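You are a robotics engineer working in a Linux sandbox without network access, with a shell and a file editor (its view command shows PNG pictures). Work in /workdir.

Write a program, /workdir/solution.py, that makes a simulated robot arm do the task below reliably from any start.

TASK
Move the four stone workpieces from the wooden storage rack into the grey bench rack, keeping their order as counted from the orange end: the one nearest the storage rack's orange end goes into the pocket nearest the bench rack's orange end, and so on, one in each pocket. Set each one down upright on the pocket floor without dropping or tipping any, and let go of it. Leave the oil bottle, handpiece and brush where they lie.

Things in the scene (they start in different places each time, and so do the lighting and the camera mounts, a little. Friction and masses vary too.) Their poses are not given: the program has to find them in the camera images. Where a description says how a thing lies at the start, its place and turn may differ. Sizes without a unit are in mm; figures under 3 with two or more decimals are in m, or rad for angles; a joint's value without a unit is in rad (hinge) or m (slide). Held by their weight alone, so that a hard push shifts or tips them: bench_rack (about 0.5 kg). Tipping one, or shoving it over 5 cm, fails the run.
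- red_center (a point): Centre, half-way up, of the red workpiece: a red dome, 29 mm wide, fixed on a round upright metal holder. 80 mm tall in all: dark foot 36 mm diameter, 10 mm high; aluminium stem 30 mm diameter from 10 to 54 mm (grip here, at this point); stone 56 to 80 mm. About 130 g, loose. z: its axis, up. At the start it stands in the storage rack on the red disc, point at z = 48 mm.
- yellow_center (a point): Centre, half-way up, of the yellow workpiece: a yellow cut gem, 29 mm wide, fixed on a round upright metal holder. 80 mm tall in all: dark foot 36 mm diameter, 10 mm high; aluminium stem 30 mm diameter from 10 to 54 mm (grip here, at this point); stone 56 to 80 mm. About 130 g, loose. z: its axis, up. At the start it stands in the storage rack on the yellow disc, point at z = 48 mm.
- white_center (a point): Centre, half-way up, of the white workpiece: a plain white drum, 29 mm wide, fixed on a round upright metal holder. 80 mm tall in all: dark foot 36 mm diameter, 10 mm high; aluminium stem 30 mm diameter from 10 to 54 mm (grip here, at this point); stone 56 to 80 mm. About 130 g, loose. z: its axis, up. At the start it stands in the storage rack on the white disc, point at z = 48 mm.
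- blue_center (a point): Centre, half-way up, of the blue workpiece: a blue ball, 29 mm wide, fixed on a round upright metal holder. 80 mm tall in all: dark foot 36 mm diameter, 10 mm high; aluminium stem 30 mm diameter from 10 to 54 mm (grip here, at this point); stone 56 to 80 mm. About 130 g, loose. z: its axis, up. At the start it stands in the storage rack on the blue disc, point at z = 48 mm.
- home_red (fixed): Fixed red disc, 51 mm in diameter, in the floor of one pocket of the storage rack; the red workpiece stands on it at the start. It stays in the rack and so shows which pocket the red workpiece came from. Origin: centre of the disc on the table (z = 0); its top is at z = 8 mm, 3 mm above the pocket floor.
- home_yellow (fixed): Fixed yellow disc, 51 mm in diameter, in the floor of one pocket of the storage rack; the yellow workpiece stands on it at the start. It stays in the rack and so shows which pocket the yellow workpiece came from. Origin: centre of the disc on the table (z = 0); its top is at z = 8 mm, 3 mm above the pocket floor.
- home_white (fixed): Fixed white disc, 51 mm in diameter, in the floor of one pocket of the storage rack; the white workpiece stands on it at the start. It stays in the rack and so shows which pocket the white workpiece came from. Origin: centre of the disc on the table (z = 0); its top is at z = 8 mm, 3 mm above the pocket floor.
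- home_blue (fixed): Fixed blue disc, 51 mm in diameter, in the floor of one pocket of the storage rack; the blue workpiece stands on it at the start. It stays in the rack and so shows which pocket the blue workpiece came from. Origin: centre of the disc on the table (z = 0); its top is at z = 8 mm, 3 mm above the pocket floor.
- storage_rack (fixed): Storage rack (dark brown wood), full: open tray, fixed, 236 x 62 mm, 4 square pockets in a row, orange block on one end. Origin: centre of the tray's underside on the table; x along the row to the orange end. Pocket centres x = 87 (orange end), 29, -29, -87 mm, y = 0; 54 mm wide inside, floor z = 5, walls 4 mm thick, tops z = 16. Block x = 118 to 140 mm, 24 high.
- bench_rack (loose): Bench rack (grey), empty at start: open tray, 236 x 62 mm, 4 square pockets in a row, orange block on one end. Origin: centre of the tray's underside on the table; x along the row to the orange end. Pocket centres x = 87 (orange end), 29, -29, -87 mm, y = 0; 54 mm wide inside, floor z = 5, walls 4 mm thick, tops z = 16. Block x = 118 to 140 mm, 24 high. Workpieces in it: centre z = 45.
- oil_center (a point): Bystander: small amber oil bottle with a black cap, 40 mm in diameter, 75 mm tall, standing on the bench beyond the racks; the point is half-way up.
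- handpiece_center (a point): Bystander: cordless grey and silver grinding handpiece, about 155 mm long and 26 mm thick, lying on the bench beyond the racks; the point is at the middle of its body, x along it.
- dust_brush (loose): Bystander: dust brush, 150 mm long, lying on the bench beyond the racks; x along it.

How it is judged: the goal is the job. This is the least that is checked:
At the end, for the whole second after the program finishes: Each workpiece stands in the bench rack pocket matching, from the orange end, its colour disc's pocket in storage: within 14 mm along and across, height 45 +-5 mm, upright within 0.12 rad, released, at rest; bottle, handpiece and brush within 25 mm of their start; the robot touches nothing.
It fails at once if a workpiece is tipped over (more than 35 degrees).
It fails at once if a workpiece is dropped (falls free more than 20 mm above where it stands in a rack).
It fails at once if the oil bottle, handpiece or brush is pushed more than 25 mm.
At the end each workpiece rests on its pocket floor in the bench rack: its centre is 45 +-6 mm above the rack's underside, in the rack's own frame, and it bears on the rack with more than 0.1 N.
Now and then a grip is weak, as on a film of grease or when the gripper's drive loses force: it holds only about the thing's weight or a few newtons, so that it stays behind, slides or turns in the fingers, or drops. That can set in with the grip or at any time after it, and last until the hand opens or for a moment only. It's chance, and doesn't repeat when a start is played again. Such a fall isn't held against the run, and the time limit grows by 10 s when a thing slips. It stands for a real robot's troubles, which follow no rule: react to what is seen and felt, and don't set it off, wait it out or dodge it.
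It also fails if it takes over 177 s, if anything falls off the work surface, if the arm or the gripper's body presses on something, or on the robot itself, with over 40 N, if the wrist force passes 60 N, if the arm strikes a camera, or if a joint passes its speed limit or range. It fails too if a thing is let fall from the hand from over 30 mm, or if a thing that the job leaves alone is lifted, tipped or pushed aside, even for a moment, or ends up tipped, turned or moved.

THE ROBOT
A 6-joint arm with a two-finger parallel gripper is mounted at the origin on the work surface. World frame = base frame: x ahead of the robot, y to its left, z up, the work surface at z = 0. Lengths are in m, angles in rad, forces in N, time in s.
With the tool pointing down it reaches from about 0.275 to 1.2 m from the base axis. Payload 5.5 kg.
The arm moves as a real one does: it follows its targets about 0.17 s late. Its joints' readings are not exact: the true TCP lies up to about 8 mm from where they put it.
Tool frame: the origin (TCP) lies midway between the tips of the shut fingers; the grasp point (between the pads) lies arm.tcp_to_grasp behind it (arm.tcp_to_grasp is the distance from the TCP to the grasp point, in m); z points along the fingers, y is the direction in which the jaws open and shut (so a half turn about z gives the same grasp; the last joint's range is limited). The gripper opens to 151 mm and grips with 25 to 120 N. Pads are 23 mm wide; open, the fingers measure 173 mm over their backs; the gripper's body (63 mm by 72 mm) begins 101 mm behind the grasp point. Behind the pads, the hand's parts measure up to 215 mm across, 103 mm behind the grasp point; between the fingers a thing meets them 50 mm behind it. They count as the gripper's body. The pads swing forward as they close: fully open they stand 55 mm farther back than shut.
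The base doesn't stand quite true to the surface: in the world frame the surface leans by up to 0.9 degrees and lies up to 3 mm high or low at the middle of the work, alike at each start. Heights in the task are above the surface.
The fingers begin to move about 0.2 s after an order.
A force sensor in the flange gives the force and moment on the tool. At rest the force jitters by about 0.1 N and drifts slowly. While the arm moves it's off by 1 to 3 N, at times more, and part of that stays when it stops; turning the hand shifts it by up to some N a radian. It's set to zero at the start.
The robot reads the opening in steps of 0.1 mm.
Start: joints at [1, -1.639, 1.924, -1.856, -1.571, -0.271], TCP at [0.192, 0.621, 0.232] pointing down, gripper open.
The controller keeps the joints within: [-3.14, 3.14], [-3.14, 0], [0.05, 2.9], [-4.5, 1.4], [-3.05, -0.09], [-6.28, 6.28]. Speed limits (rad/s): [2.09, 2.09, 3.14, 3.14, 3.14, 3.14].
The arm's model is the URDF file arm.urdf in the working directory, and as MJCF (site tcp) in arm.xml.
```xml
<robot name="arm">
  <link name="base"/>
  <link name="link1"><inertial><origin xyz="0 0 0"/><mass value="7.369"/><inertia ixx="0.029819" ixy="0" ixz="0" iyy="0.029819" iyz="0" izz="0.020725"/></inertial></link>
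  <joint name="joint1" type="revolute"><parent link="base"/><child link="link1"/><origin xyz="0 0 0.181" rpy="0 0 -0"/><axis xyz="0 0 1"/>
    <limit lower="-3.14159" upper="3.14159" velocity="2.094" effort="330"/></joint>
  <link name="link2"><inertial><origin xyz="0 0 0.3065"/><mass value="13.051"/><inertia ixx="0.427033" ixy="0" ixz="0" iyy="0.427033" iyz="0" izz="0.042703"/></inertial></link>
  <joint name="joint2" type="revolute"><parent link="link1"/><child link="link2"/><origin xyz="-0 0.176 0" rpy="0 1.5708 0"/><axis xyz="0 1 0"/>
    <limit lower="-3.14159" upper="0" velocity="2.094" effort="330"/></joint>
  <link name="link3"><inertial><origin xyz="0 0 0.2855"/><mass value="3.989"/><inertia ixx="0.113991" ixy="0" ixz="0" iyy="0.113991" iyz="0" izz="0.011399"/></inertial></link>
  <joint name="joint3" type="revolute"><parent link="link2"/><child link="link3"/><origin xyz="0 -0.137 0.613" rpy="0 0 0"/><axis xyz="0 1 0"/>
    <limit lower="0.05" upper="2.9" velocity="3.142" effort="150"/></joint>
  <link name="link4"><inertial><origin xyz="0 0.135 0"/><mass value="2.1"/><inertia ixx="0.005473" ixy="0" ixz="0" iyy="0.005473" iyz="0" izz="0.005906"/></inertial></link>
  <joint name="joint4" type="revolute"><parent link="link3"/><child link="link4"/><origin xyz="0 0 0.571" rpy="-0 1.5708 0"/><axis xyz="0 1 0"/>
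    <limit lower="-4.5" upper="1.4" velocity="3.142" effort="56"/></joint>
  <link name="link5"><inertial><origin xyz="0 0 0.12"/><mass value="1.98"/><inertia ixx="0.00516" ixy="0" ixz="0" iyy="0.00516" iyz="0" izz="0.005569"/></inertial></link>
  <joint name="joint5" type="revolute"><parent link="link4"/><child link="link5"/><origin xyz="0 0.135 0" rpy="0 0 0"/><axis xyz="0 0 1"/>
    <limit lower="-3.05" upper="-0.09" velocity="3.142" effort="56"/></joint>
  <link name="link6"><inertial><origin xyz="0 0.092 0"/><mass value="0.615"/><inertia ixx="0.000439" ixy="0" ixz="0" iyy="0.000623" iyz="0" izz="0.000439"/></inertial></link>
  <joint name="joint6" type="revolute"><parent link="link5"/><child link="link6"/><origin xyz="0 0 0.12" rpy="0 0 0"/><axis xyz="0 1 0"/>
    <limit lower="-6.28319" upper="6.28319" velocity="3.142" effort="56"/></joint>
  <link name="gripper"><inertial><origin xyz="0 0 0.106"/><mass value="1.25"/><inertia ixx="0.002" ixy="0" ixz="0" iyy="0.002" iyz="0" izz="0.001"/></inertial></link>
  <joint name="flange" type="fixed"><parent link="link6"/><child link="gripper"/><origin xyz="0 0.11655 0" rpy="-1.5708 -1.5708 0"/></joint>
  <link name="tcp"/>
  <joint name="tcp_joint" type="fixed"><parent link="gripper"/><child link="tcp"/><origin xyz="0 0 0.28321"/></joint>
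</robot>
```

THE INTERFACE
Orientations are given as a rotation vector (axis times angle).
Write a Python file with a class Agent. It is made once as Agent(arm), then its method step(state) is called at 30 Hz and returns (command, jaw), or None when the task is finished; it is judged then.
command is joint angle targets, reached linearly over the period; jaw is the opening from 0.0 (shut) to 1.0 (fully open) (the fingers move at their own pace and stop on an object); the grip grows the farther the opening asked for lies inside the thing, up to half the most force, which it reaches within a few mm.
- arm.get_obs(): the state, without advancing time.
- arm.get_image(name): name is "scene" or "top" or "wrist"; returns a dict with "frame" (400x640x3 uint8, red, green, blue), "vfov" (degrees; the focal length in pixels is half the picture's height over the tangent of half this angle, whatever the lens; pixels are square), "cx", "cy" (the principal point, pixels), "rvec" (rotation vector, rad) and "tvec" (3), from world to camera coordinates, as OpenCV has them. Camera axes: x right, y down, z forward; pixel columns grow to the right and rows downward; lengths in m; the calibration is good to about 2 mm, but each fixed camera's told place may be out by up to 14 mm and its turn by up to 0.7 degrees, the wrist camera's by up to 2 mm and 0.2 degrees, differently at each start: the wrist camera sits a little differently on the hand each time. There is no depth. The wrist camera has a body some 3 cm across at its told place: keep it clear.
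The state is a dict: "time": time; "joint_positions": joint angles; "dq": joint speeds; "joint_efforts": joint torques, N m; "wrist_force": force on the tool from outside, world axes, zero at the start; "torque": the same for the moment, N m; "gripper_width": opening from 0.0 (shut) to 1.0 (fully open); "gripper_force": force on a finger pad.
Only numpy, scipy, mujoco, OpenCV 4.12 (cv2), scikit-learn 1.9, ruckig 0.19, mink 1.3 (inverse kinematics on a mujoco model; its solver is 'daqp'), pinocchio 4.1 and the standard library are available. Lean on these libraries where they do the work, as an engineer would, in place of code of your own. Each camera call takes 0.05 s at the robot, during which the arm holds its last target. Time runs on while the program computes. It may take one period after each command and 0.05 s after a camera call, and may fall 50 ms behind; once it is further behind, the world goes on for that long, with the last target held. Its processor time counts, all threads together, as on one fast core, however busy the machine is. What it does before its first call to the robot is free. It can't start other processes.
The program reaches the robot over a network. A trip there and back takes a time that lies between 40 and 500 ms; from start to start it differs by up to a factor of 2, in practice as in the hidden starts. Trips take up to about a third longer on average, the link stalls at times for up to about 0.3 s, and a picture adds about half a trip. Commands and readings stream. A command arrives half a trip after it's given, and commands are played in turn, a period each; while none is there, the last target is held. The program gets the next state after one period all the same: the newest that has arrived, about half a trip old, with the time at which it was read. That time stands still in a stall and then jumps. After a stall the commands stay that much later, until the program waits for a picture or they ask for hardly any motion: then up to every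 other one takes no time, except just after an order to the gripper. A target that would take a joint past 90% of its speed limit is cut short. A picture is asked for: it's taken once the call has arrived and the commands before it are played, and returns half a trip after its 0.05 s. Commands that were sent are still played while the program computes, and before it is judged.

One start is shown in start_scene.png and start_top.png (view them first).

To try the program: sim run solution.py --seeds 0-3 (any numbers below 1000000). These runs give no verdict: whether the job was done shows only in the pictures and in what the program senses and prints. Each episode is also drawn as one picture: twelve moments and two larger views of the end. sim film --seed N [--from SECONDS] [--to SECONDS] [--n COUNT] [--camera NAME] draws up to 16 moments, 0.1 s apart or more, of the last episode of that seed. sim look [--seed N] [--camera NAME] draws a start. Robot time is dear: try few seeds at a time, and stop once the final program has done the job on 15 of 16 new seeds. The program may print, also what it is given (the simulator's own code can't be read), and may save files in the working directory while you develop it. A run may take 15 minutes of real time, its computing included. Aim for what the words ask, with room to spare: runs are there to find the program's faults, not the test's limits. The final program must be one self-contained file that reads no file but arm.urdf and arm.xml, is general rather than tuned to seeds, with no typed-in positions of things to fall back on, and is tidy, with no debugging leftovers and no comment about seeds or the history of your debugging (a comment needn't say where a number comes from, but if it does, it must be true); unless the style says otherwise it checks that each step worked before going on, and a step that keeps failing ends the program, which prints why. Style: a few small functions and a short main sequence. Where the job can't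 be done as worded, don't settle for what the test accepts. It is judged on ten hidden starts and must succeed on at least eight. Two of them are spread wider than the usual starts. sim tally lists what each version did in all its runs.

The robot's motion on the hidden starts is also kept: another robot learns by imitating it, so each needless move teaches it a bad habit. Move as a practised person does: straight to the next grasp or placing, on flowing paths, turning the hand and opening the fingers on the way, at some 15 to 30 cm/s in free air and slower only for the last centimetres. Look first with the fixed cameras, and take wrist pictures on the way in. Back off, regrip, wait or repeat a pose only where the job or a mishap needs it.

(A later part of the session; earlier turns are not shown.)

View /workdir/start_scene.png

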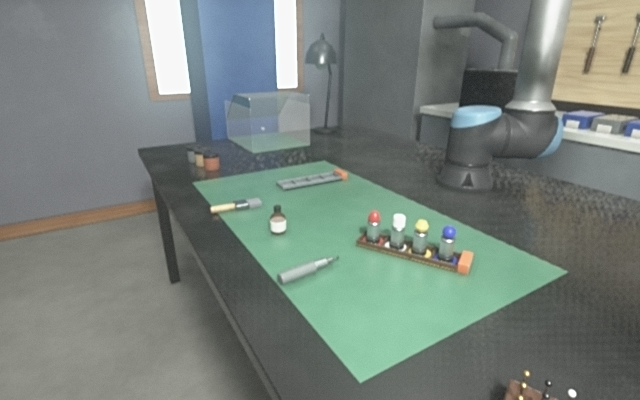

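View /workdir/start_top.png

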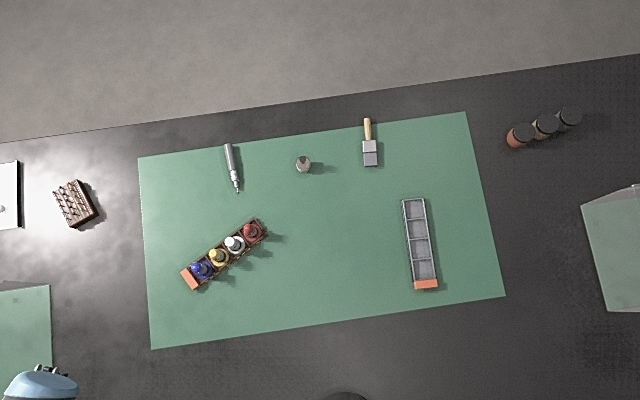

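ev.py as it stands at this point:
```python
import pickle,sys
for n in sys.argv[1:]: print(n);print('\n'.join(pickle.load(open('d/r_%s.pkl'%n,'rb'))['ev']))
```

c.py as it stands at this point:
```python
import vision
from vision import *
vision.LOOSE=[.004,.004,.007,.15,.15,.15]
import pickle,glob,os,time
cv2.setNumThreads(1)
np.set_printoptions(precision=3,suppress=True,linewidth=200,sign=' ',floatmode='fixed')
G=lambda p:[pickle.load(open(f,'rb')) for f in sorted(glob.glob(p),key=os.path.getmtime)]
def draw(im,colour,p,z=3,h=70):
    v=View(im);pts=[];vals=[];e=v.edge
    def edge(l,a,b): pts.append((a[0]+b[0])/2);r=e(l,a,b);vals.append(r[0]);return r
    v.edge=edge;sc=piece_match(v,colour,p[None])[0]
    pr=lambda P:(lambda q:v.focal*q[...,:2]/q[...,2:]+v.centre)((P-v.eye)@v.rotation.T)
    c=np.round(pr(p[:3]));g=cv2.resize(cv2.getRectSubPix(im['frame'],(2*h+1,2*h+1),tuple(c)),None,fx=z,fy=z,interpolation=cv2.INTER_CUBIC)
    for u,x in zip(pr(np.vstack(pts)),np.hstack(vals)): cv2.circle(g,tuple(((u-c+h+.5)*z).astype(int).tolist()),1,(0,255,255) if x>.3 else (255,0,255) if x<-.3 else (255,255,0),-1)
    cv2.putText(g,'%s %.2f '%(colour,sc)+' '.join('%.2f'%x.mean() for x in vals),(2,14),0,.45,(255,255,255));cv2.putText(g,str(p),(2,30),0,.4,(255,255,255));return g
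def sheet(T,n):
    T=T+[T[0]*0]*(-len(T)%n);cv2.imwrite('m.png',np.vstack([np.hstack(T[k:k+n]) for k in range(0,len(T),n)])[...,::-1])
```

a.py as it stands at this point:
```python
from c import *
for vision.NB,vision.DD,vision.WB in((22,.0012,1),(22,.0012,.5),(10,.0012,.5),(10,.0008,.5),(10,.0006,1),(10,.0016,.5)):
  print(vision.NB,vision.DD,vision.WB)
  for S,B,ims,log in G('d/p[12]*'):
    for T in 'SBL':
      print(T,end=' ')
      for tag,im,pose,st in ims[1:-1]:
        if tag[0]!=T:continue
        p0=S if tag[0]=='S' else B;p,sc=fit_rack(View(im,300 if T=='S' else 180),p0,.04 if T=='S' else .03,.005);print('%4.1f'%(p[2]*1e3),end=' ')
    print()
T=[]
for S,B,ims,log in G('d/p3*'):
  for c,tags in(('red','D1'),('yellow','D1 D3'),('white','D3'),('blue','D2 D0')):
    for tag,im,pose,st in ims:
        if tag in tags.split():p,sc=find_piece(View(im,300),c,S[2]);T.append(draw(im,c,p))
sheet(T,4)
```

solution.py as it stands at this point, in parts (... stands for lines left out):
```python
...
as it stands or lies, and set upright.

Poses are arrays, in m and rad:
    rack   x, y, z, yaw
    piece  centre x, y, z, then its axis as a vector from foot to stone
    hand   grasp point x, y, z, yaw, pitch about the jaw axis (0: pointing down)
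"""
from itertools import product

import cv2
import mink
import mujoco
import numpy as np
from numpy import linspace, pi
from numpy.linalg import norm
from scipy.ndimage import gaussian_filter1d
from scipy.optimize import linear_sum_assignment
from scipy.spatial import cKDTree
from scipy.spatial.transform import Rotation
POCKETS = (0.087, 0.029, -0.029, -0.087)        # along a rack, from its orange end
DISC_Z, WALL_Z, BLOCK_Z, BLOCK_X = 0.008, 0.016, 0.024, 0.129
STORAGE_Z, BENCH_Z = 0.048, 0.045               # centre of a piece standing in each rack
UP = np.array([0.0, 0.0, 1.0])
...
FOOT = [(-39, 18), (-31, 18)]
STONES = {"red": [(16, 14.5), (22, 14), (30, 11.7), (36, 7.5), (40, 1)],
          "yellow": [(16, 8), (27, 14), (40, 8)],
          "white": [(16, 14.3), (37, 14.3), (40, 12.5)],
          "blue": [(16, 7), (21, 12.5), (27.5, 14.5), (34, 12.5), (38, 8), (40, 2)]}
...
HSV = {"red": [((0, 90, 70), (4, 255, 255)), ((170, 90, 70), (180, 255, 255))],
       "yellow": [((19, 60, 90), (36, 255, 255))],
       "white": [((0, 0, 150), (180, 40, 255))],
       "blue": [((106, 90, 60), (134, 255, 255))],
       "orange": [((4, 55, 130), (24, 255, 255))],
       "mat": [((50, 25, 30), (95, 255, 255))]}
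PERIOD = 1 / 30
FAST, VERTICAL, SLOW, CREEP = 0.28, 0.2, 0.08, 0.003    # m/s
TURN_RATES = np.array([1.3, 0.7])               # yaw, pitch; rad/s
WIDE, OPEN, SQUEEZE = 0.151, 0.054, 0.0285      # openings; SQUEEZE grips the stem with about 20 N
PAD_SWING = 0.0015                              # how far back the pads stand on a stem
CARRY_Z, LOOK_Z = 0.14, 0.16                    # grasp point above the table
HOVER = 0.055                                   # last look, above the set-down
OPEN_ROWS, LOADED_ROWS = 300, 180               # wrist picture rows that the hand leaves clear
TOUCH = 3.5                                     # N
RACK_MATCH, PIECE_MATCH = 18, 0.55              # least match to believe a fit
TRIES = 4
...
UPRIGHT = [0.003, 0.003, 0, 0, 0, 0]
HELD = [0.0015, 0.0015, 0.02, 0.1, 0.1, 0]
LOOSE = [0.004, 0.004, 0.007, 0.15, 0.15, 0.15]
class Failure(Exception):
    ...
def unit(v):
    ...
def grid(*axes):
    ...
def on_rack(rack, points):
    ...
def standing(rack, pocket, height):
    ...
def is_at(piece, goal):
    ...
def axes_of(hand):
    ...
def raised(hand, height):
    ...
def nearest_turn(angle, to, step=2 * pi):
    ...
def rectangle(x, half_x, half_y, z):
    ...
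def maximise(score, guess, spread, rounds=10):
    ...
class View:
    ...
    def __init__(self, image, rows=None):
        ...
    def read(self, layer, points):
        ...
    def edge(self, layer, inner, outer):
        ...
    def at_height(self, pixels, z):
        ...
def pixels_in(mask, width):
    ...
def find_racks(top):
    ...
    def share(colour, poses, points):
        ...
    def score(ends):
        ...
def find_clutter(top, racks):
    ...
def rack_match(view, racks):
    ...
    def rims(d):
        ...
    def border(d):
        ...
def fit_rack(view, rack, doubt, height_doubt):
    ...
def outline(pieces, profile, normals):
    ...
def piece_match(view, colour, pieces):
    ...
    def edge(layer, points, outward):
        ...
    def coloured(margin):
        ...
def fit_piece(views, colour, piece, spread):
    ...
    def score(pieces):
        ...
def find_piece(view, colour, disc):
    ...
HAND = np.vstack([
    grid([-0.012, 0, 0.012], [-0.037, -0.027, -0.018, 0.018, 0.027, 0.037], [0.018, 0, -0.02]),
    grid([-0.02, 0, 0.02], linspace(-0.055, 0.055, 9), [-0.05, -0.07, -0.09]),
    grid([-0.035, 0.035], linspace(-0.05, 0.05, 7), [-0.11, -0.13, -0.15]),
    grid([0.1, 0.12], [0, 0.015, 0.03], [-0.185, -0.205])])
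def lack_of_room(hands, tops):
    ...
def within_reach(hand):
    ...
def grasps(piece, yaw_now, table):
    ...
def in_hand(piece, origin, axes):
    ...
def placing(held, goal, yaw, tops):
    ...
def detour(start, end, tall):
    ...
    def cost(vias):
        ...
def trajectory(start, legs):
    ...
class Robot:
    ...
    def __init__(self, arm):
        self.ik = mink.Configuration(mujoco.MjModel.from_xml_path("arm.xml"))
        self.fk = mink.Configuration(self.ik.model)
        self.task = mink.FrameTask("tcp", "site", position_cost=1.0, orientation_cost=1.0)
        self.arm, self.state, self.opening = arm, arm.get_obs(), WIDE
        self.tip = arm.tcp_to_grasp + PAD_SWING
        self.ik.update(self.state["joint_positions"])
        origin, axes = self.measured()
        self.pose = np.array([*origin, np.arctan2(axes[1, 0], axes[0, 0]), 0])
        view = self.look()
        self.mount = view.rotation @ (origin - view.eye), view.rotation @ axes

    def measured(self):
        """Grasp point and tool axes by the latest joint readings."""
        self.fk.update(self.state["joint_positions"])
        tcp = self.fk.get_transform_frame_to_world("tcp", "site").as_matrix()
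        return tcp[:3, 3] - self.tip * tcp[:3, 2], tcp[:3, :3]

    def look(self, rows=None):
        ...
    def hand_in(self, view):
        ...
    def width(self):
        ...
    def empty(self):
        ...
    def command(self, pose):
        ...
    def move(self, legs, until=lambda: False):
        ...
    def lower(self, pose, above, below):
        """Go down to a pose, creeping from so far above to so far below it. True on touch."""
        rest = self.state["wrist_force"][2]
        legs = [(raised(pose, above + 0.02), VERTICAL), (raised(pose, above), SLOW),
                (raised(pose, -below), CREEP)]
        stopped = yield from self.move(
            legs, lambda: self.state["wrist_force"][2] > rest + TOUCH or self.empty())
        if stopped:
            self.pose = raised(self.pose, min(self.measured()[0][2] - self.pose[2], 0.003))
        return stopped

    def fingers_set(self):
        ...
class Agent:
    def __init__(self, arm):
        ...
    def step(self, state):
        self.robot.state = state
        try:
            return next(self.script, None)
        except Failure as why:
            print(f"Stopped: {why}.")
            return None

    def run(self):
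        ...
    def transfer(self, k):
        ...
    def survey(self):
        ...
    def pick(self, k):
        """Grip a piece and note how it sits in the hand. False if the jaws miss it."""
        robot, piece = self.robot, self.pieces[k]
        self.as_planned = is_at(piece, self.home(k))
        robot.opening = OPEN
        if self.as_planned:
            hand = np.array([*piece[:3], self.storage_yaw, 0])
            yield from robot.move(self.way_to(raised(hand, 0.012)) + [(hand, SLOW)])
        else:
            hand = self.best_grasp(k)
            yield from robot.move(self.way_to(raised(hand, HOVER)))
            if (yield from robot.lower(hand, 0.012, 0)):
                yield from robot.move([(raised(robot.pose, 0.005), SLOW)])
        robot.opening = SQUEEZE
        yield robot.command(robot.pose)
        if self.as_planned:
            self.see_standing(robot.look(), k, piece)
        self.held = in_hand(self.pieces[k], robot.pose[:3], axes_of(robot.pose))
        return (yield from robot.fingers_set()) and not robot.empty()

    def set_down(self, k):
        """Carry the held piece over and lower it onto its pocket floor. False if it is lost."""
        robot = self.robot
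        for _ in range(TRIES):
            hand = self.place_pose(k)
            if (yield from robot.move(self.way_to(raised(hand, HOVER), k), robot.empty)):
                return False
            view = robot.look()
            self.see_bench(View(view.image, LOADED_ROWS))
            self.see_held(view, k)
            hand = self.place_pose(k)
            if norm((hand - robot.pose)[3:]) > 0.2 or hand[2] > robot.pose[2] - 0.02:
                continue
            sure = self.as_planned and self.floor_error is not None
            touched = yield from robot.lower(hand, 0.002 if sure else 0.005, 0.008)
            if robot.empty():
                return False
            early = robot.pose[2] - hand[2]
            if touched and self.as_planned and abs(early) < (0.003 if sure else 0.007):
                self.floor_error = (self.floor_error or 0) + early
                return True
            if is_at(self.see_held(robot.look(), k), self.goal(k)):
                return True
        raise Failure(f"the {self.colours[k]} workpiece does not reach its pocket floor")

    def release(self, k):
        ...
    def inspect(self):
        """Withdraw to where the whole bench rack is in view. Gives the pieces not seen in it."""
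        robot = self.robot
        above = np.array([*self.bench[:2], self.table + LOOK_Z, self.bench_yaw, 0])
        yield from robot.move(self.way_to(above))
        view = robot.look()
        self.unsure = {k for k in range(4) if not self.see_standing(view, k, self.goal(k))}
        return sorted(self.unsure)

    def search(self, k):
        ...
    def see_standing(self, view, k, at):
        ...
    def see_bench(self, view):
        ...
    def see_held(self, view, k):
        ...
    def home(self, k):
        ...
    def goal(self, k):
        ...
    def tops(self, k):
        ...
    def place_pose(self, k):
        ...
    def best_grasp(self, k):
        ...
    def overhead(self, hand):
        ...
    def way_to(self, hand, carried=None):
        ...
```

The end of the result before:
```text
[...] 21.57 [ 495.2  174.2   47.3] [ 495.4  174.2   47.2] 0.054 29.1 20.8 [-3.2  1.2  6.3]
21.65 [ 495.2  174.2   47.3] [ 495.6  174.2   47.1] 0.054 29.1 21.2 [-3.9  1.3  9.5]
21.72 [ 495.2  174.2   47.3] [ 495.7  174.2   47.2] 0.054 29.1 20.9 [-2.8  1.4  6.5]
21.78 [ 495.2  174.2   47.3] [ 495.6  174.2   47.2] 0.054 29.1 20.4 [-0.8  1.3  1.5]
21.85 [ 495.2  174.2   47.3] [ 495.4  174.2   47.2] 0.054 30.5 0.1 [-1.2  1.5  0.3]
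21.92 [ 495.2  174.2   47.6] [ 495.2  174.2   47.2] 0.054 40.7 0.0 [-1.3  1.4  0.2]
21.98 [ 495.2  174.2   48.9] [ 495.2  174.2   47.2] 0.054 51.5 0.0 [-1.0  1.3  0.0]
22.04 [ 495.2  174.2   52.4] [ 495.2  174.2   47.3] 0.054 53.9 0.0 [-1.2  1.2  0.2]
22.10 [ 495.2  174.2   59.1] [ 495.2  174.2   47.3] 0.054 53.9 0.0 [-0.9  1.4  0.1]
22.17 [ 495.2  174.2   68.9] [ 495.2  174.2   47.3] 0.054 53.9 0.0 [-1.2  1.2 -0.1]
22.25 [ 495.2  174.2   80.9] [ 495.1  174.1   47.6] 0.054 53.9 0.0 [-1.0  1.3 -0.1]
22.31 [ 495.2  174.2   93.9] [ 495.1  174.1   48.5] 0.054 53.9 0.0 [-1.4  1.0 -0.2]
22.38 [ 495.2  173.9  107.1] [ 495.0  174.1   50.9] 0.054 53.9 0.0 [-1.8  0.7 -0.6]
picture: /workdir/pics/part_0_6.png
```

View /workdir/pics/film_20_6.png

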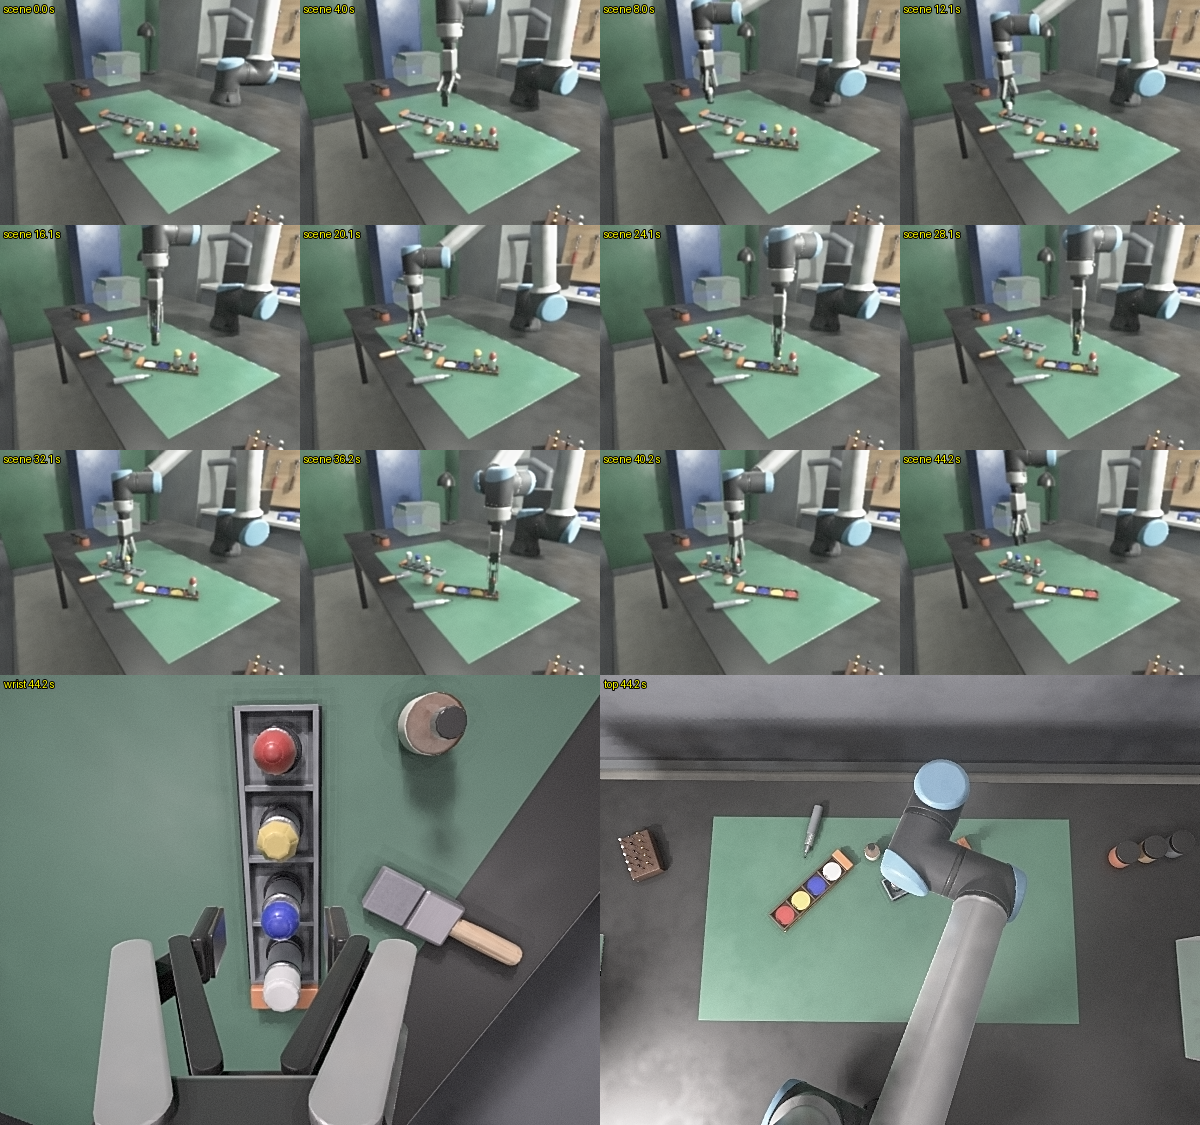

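```bash
cd /workdir; cat > ed.py <<'E'
def edit(*pairs,f='solution.py'):
    s=open(f).read()
    for a,b in pairs:
        assert s.count(a)==1,(s.count(a),a)
        s=s.replace(a,b)
    open(f,'w').write(s)
E
python - <<'E'
from ed import edit
edit(('from itertools import product','from collections import deque\nfrom itertools import product'),
('''        self.tip = arm''','''        self.lift_forces = deque(maxlen=30)
        self.tip = arm'''),
('''    def measured(self):''','''    def sense(self, state):
        self.state = state
        self.lift_forces.append(state["wrist_force"][2])

    def touching(self):
        """Whether the upward force on the hand has risen above its drifting level."""
        return self.lift_forces[-1] > np.median(self.lift_forces) + TOUCH

    def measured(self):'''),
('''        rest = self.state["wrist_force"][2]
''',''),
('''self.move(
            legs, lambda: self.state["wrist_force"][2] > rest + TOUCH or self.empty())''','self.move(legs, lambda: self.touching() or self.empty())'),
('self.robot.state = state','self.robot.sense(state)'),
('''            self.see_standing(robot.look(), k, piece)
''','''            view = robot.look()
            for i, other in enumerate(self.pieces):
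                if is_at(other, self.home(i)) and (other - piece)[:3] @ axes_of(hand)[:, 0] >= 0:
                    self.see_standing(view, i, self.home(i))
'''))
E
cat > mk.sh <<'E'
(cat solution.py; sed "s/^FAULT=None/FAULT=$1/" hook.py) > ${2:-dev.py}
E
sh mk.sh "(2,(0.9,2.2),[30],0)" inject.py; sim run inject.py --seeds 8-10
```

```text
seed 8: ran (94.07 s, 1.84 s of it while the program computed)
  peaks (forces smoothed over 0.04 s; joint_speed as a share of its limit): {'wrist_N': 21.98, 'joint_speed': 0.45}
  printed:
    inject blue at 5.5 + 1.23 30
    The blue workpiece is not in the hand; looking for it.
    29.8 set_down blue True planned=False fe=None pose=[609.7, -362.2, 54.7, 2330.1, 882.3]
    inject white at 36.3 + 1.17 30
    The white workpiece is not in the hand; looking for it.
    68.2 set_down white True planned=False fe=None pose=[567.7, -318.7, 49.7, 2330.1, 801.4]
    All four workpieces stand in the bench rack.
    d/r_357155.pkl
seed 9: ran (105.78 s, 2.98 s of it while the program computed)
  peaks (forces smoothed over 0.04 s; joint_speed as a share of its limit): {'wrist_N': 14.6, 'joint_speed': 0.45}
  printed:
    inject white at 15.4 + 1.67 30
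    The white workpiece is not in the hand; looking for it.
    40.6 set_down white True planned=False fe=2.5 pose=[529.6, 241.6, 43.9, 2625.1, 939.9]
    inject yellow at 55.4 + 1.37 30
    The yellow workpiece is not in the hand; looking for it.
    76.6 set_down yellow False planned=False fe=1.5 pose=[508.4, 233.8, 110.1, 3842.0, -1089.9]
    The yellow workpiece is not in the hand; looking for it.
    87.7 set_down yellow False planned=False fe=1.5 pose=[507.7, 235.3, 110.4, 3903.7, -1041.5]
    The yellow workpiece is not in the hand; looking for it.
    104.2 set_down yellow False planned=False fe=1.5 pose=[507.4, 235.4, 109.9, 3890.0, -1083.5]
    The yellow workpiece is not in the hand; looking for it.
    Stopped: the yellow workpiece keeps escaping the grip.
    d/r_475691.pkl
seed 10: stopped at 19.74 s: the force at the wrist passed 60 N (19.74 s, 0.21 s of it while the program computed)
  peaks (forces smoothed over 0.04 s; joint_speed as a share of its limit): {'wrist_N': 65.91, 'joint_speed': 0.43}
  printed:
    inject yellow at 15.8 + 1.97 30
seed 8 drawn, picture: /workdir/pics/film_23_8.png
seed 9 drawn, picture: /workdir/pics/film_23_9.png
seed 10 drawn, picture: /workdir/pics/film_23_10.png
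3 run
```

```bash
cd /workdir; python ev.py 357155 475691 | grep -v "'U'"; sim film --seed 10 --from 18.2 --to 19.74 --n 12 --camera wrist;  sim film --seed 9 --from 56 --to 77 --n 12 --camera wrist
```

View /workdir/pics/film_23_9.png

```text
357155
2.9 im2 fit_rack ([3.1, 11.1, 6.6, 5.9], 51)
8.6 set_down blue False planned=True fe=None pose=[592.3, -268.3, 146.6, 2250.1, -0.0]
9.4 im4 find_piece ('blue', False, 0.0)
10.8 im5 find_piece ('blue', False, 0.0)
12.6 im6 find_piece ('blue', [579.6, 95.9, 24.2, 903.8, 365.5, 222.5], 0.72)
14.8 im7 fit_piece ('blue', 'L', [3.3, 2.6, -8.8, 1.3, 0.2, -5.9], 0.7)
24.8 im8 fit_rack ([-2.9, -1.8, 2.0, 13.2], 44)
24.8 im8 fit_piece ('blue', 'H', [-1.6, 2.1, -0.9, 135.2, -153.7, -22.2], 0.87)
24.8 im8 fit_piece ('blue', 'H', [-0.0, 0.1, 29.4, 93.1, -97.7, -9.8], 0.85)
26.5 im9 fit_rack ([-0.6, 0.9, -1.1, -4.4], 42)
26.5 im9 fit_piece ('blue', 'H', [-0.6, 0.8, 0.1, 13.0, -18.8, -0.4], 0.9)
26.5 im9 fit_piece ('blue', 'H', [-0.9, 1.0, 30.2, 1.4, -7.6, -0.1], 0.89)
29.8 im10 fit_piece ('blue', 'H', [1.1, -1.3, 1.6, -42.5, 65.6, -3.2], 0.86)
29.8 im10 fit_piece ('blue', 'H', [1.0, -1.2, 31.7, -44.2, 68.2, -3.5], 0.85)
29.8 set_down blue True planned=False fe=None pose=[609.7, -362.2, 54.7, 2330.1, 882.3]
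39.5 set_down white False planned=True fe=None pose=[571.7, -307.1, 145.4, 2308.8, -0.0]
40.2 im13 find_piece ('white', [675.7, -281.5, 31.4, 228.3, 956.5, -181.6], 0.64)
43.4 im14 fit_piece ('white', 'L', [0.7, -0.3, -1.5, -2.0, 1.8, 7.2], 0.32)
46.1 im15 find_piece ('white', [744.7, -175.9, 60.4, -479.5, 275.6, 833.2], 0.62)
48.3 im16 fit_piece ('white', 'L', [0.6, 0.2, -1.3, -6.3, 21.2, -11.0], 0.38)
50.7 im17 find_piece ('white', [419.6, -5.2, 20.2, -522.0, -851.7, 47.3], 0.88)
53.2 im18 fit_piece ('white', 'L', [-1.0, -0.8, -4.1, 10.2, -6.8, -79.3], 0.76)
63.7 im19 fit_rack ([-0.5, 0.4, 0.9, 4.8], 49)
63.7 im19 fit_piece ('white', 'H', [-0.3, 1.4, 2.5, -19.1, 17.7, -0.2], 0.81)
63.7 im19 fit_piece ('white', 'H', [-0.2, 1.4, 32.4, -19.5, 19.2, -0.2], 0.8)
68.2 im20 fit_piece ('white', 'H', [2.2, -2.5, 2.3, -69.7, 77.9, -5.7], 0.69)
68.2 im20 fit_piece ('white', 'H', [1.3, -1.8, 32.5, -69.6, 81.5, -6.0], 0.67)
68.2 set_down white True planned=False fe=None pose=[567.7, -318.7, 49.7, 2330.1, 801.4]
77.4 im23 fit_rack ([3.6, -3.7, -4.8, 3.3], 32)
77.4 im23 fit_piece ('yellow', 'H', [0.3, -0.4, -0.5, -21.1, 6.0, -0.2], 0.86)
77.4 im23 fit_piece ('yellow', 'H', [0.4, -0.5, 29.3, -20.8, 5.7, -0.2], 0.85)
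79.4 set_down yellow True planned=True fe=4.8 pose=[542.1, -292.9, 53.4, 2330.1, -0.0]
87.4 im26 fit_rack ([-0.6, -0.8, 0.0, -11.2], 13)
87.4 im26 fit_piece ('red', 'H', [0.8, -1.0, -2.1, -23.2, 6.5, -0.3], 0.84)
87.4 im26 fit_piece ('red', 'H', [1.8, -2.1, 24.3, -23.2, -2.1, -0.3], 0.83)
90.0 set_down red True planned=True fe=4.0 pose=[501.4, -251.5, 52.6, 2330.1, -0.0]
475691
4.4 im2 fit_rack ([-5.9, -7.7, 5.6, 15.2], 40)
9.2 im4 fit_rack ([-3.1, 4.8, -3.8, 11.0], 42)
9.2 im4 fit_piece ('red', 'H', [1.5, 0.5, -2.7, -0.5, 17.2, -0.1], 0.72)
9.2 im4 fit_piece ('red', 'H', [1.5, 0.4, 27.2, 1.6, 16.3, -0.1], 0.71)
11.5 set_down red True planned=True fe=2.5 pose=[598.9, 200.0, 49.3, 2625.1, 0.0]
18.1 im6 fit_rack ([0.5, 1.5, 0.0, 7.5], 40)
18.1 im6 fit_piece ('white', 'H', [0.6, -0.7, 54.3, -99.4, -82.6, -8.3], 0.34)
18.1 im6 fit_piece ('white', 'H', [-0.3, 3.9, -38.1, -211.7, -175.0, -38.4], 0.3)
18.6 set_down white False planned=True fe=2.5 pose=[547.7, 228.4, 105.0, 2625.1, 0.0]
19.4 im7 find_piece ('white', [408.9, 119.9, 19.6, -222.0, 972.9, -64.1], 0.8)
22.4 im8 fit_piece ('white', 'L', [0.4, 1.7, 2.7, 10.4, 3.6, 24.5], 0.42)
25.1 im9 find_piece ('white', [379.0, 114.7, 16.6, -142.5, 976.8, -160.1], 0.8)
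28.1 im10 fit_piece ('white', 'L', [-2.5, -1.6, -8.6, 15.7, 10.5, 63.6], 0.7)
38.5 im11 fit_rack ([-0.7, 1.3, 0.0, 0.7], 50)
38.5 im11 fit_piece ('white', 'H', [0.0, 1.0, 4.2, 87.7, -60.2, -6.0], 0.69)
38.5 im11 fit_piece ('white', 'H', [-0.5, 0.4, 30.4, 193.0, -164.4, -33.4], 0.68)
40.6 im12 fit_piece ('white', 'H', [-0.4, 1.1, -0.1, 11.3, -16.6, -0.2], 0.7)
40.6 im12 fit_piece ('white', 'H', [0.1, 0.8, 30.0, 3.7, -7.0, -0.0], 0.69)
40.6 set_down white True planned=False fe=2.5 pose=[529.6, 241.6, 43.9, 2625.1, 939.9]
48.3 im15 fit_rack ([0.6, -0.8, 0.0, -1.5], 41)
48.3 im15 fit_piece ('blue', 'H', [1.6, 0.4, -1.8, -9.1, 22.6, -0.3], 0.7)
48.3 im15 fit_piece ('blue', 'H', [1.9, 0.1, 27.4, -6.9, 20.5, -0.2], 0.69)
50.8 set_down blue True planned=True fe=1.5 pose=[497.6, 258.0, 48.4, 2625.1, 0.0]
57.9 im18 fit_rack ([-0.4, -0.2, 0.0, -9.7], 19)
57.9 im18 fit_piece ('yellow', 'H', [2.3, 1.0, 55.3, -66.8, -51.3, -3.5], 0.29)
57.9 im18 fit_piece ('yellow', 'H', [-0.0, 0.1, -18.6, -206.7, -211.2, -44.6], 0.12)
58.5 set_down yellow False planned=True fe=1.5 pose=[447.3, 285.4, 103.8, 2625.1, 0.0]
59.3 im19 find_piece ('yellow', [519.9, 266.5, 30.2, 949.6, -313.3, 12.7], 0.5)
60.9 im20 find_piece ('yellow', [516.9, 253.7, 25.1, 990.5, -126.5, -54.9], 0.58)
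63.2 im21 fit_piece ('yellow', 'L', [1.6, -0.5, -3.9, -1.8, -15.4, 6.1], 0.4)
65.2 im22 find_piece ('yellow', False, 0.0)
67.4 im23 find_piece ('yellow', [510.1, 233.1, 36.4, 717.9, 679.4, 151.6], 0.7)
70.0 im24 fit_piece ('yellow', 'L', [-1.7, 0.7, -2.2, 46.6, -34.9, -137.8], 0.57)
76.6 set_down yellow False planned=False fe=1.5 pose=[508.4, 233.8, 110.1, 3842.0, -1089.9]
78.8 im25 find_piece ('yellow', [507.7, 233.9, 35.9, 701.3, 676.6, 224.7], 0.65)
81.3 im26 fit_piece ('yellow', 'L', [-0.0, 1.4, -0.5, 19.6, 11.5, -141.8], 0.62)
87.7 set_down yellow False planned=False fe=1.5 pose=[507.7, 235.3, 110.4, 3903.7, -1041.5]
89.8 im27 find_piece ('yellow', [532.4, 285.1, 16.1, 81.9, -985.1, 151.5], 0.65)
92.8 im28 fit_piece ('yellow', 'L', [-3.4, -4.8, 13.2, -3.4, 0.8, 6.7], 0.47)
95.3 im29 find_piece ('yellow', [510.7, 235.8, 25.1, 708.7, 696.0, 115.4], 0.63)
97.9 im30 fit_piece ('yellow', 'L', [-3.3, -0.4, 9.2, 23.8, -15.7, -92.4], 0.58)
104.2 set_down yellow False planned=False fe=1.5 pose=[507.4, 235.4, 109.9, 3890.0, -1083.5]
picture: /workdir/pics/part_1_10.png
picture: /workdir/pics/part_2_9.png
```

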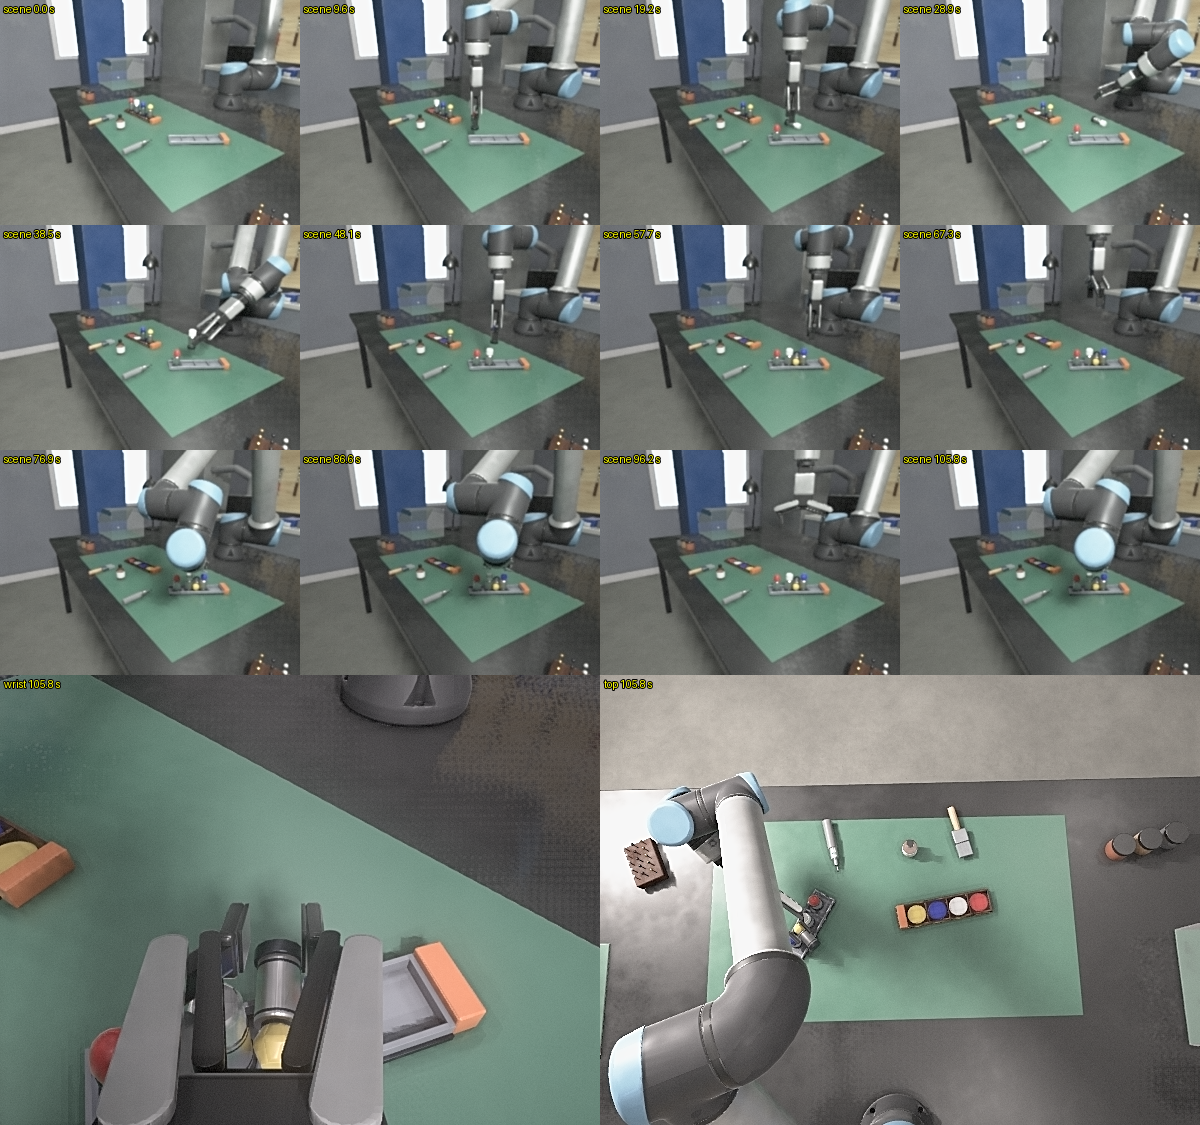

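View /workdir/pics/part_1_10.png

```bash
cd /workdir; cat > a.py <<'E'
from c import *
T=[]
for n,I in(('357155',(4,5,6,13,15,17)),('475691',(7,8,9,19,20,23))):
    o=pickle.load(open('d/r_%s.pkl'%n,'rb'));T+=[o['ims'][i]['frame'] for i in I]
sheet(T,3)
E
python a.py
```

View /workdir/m.png

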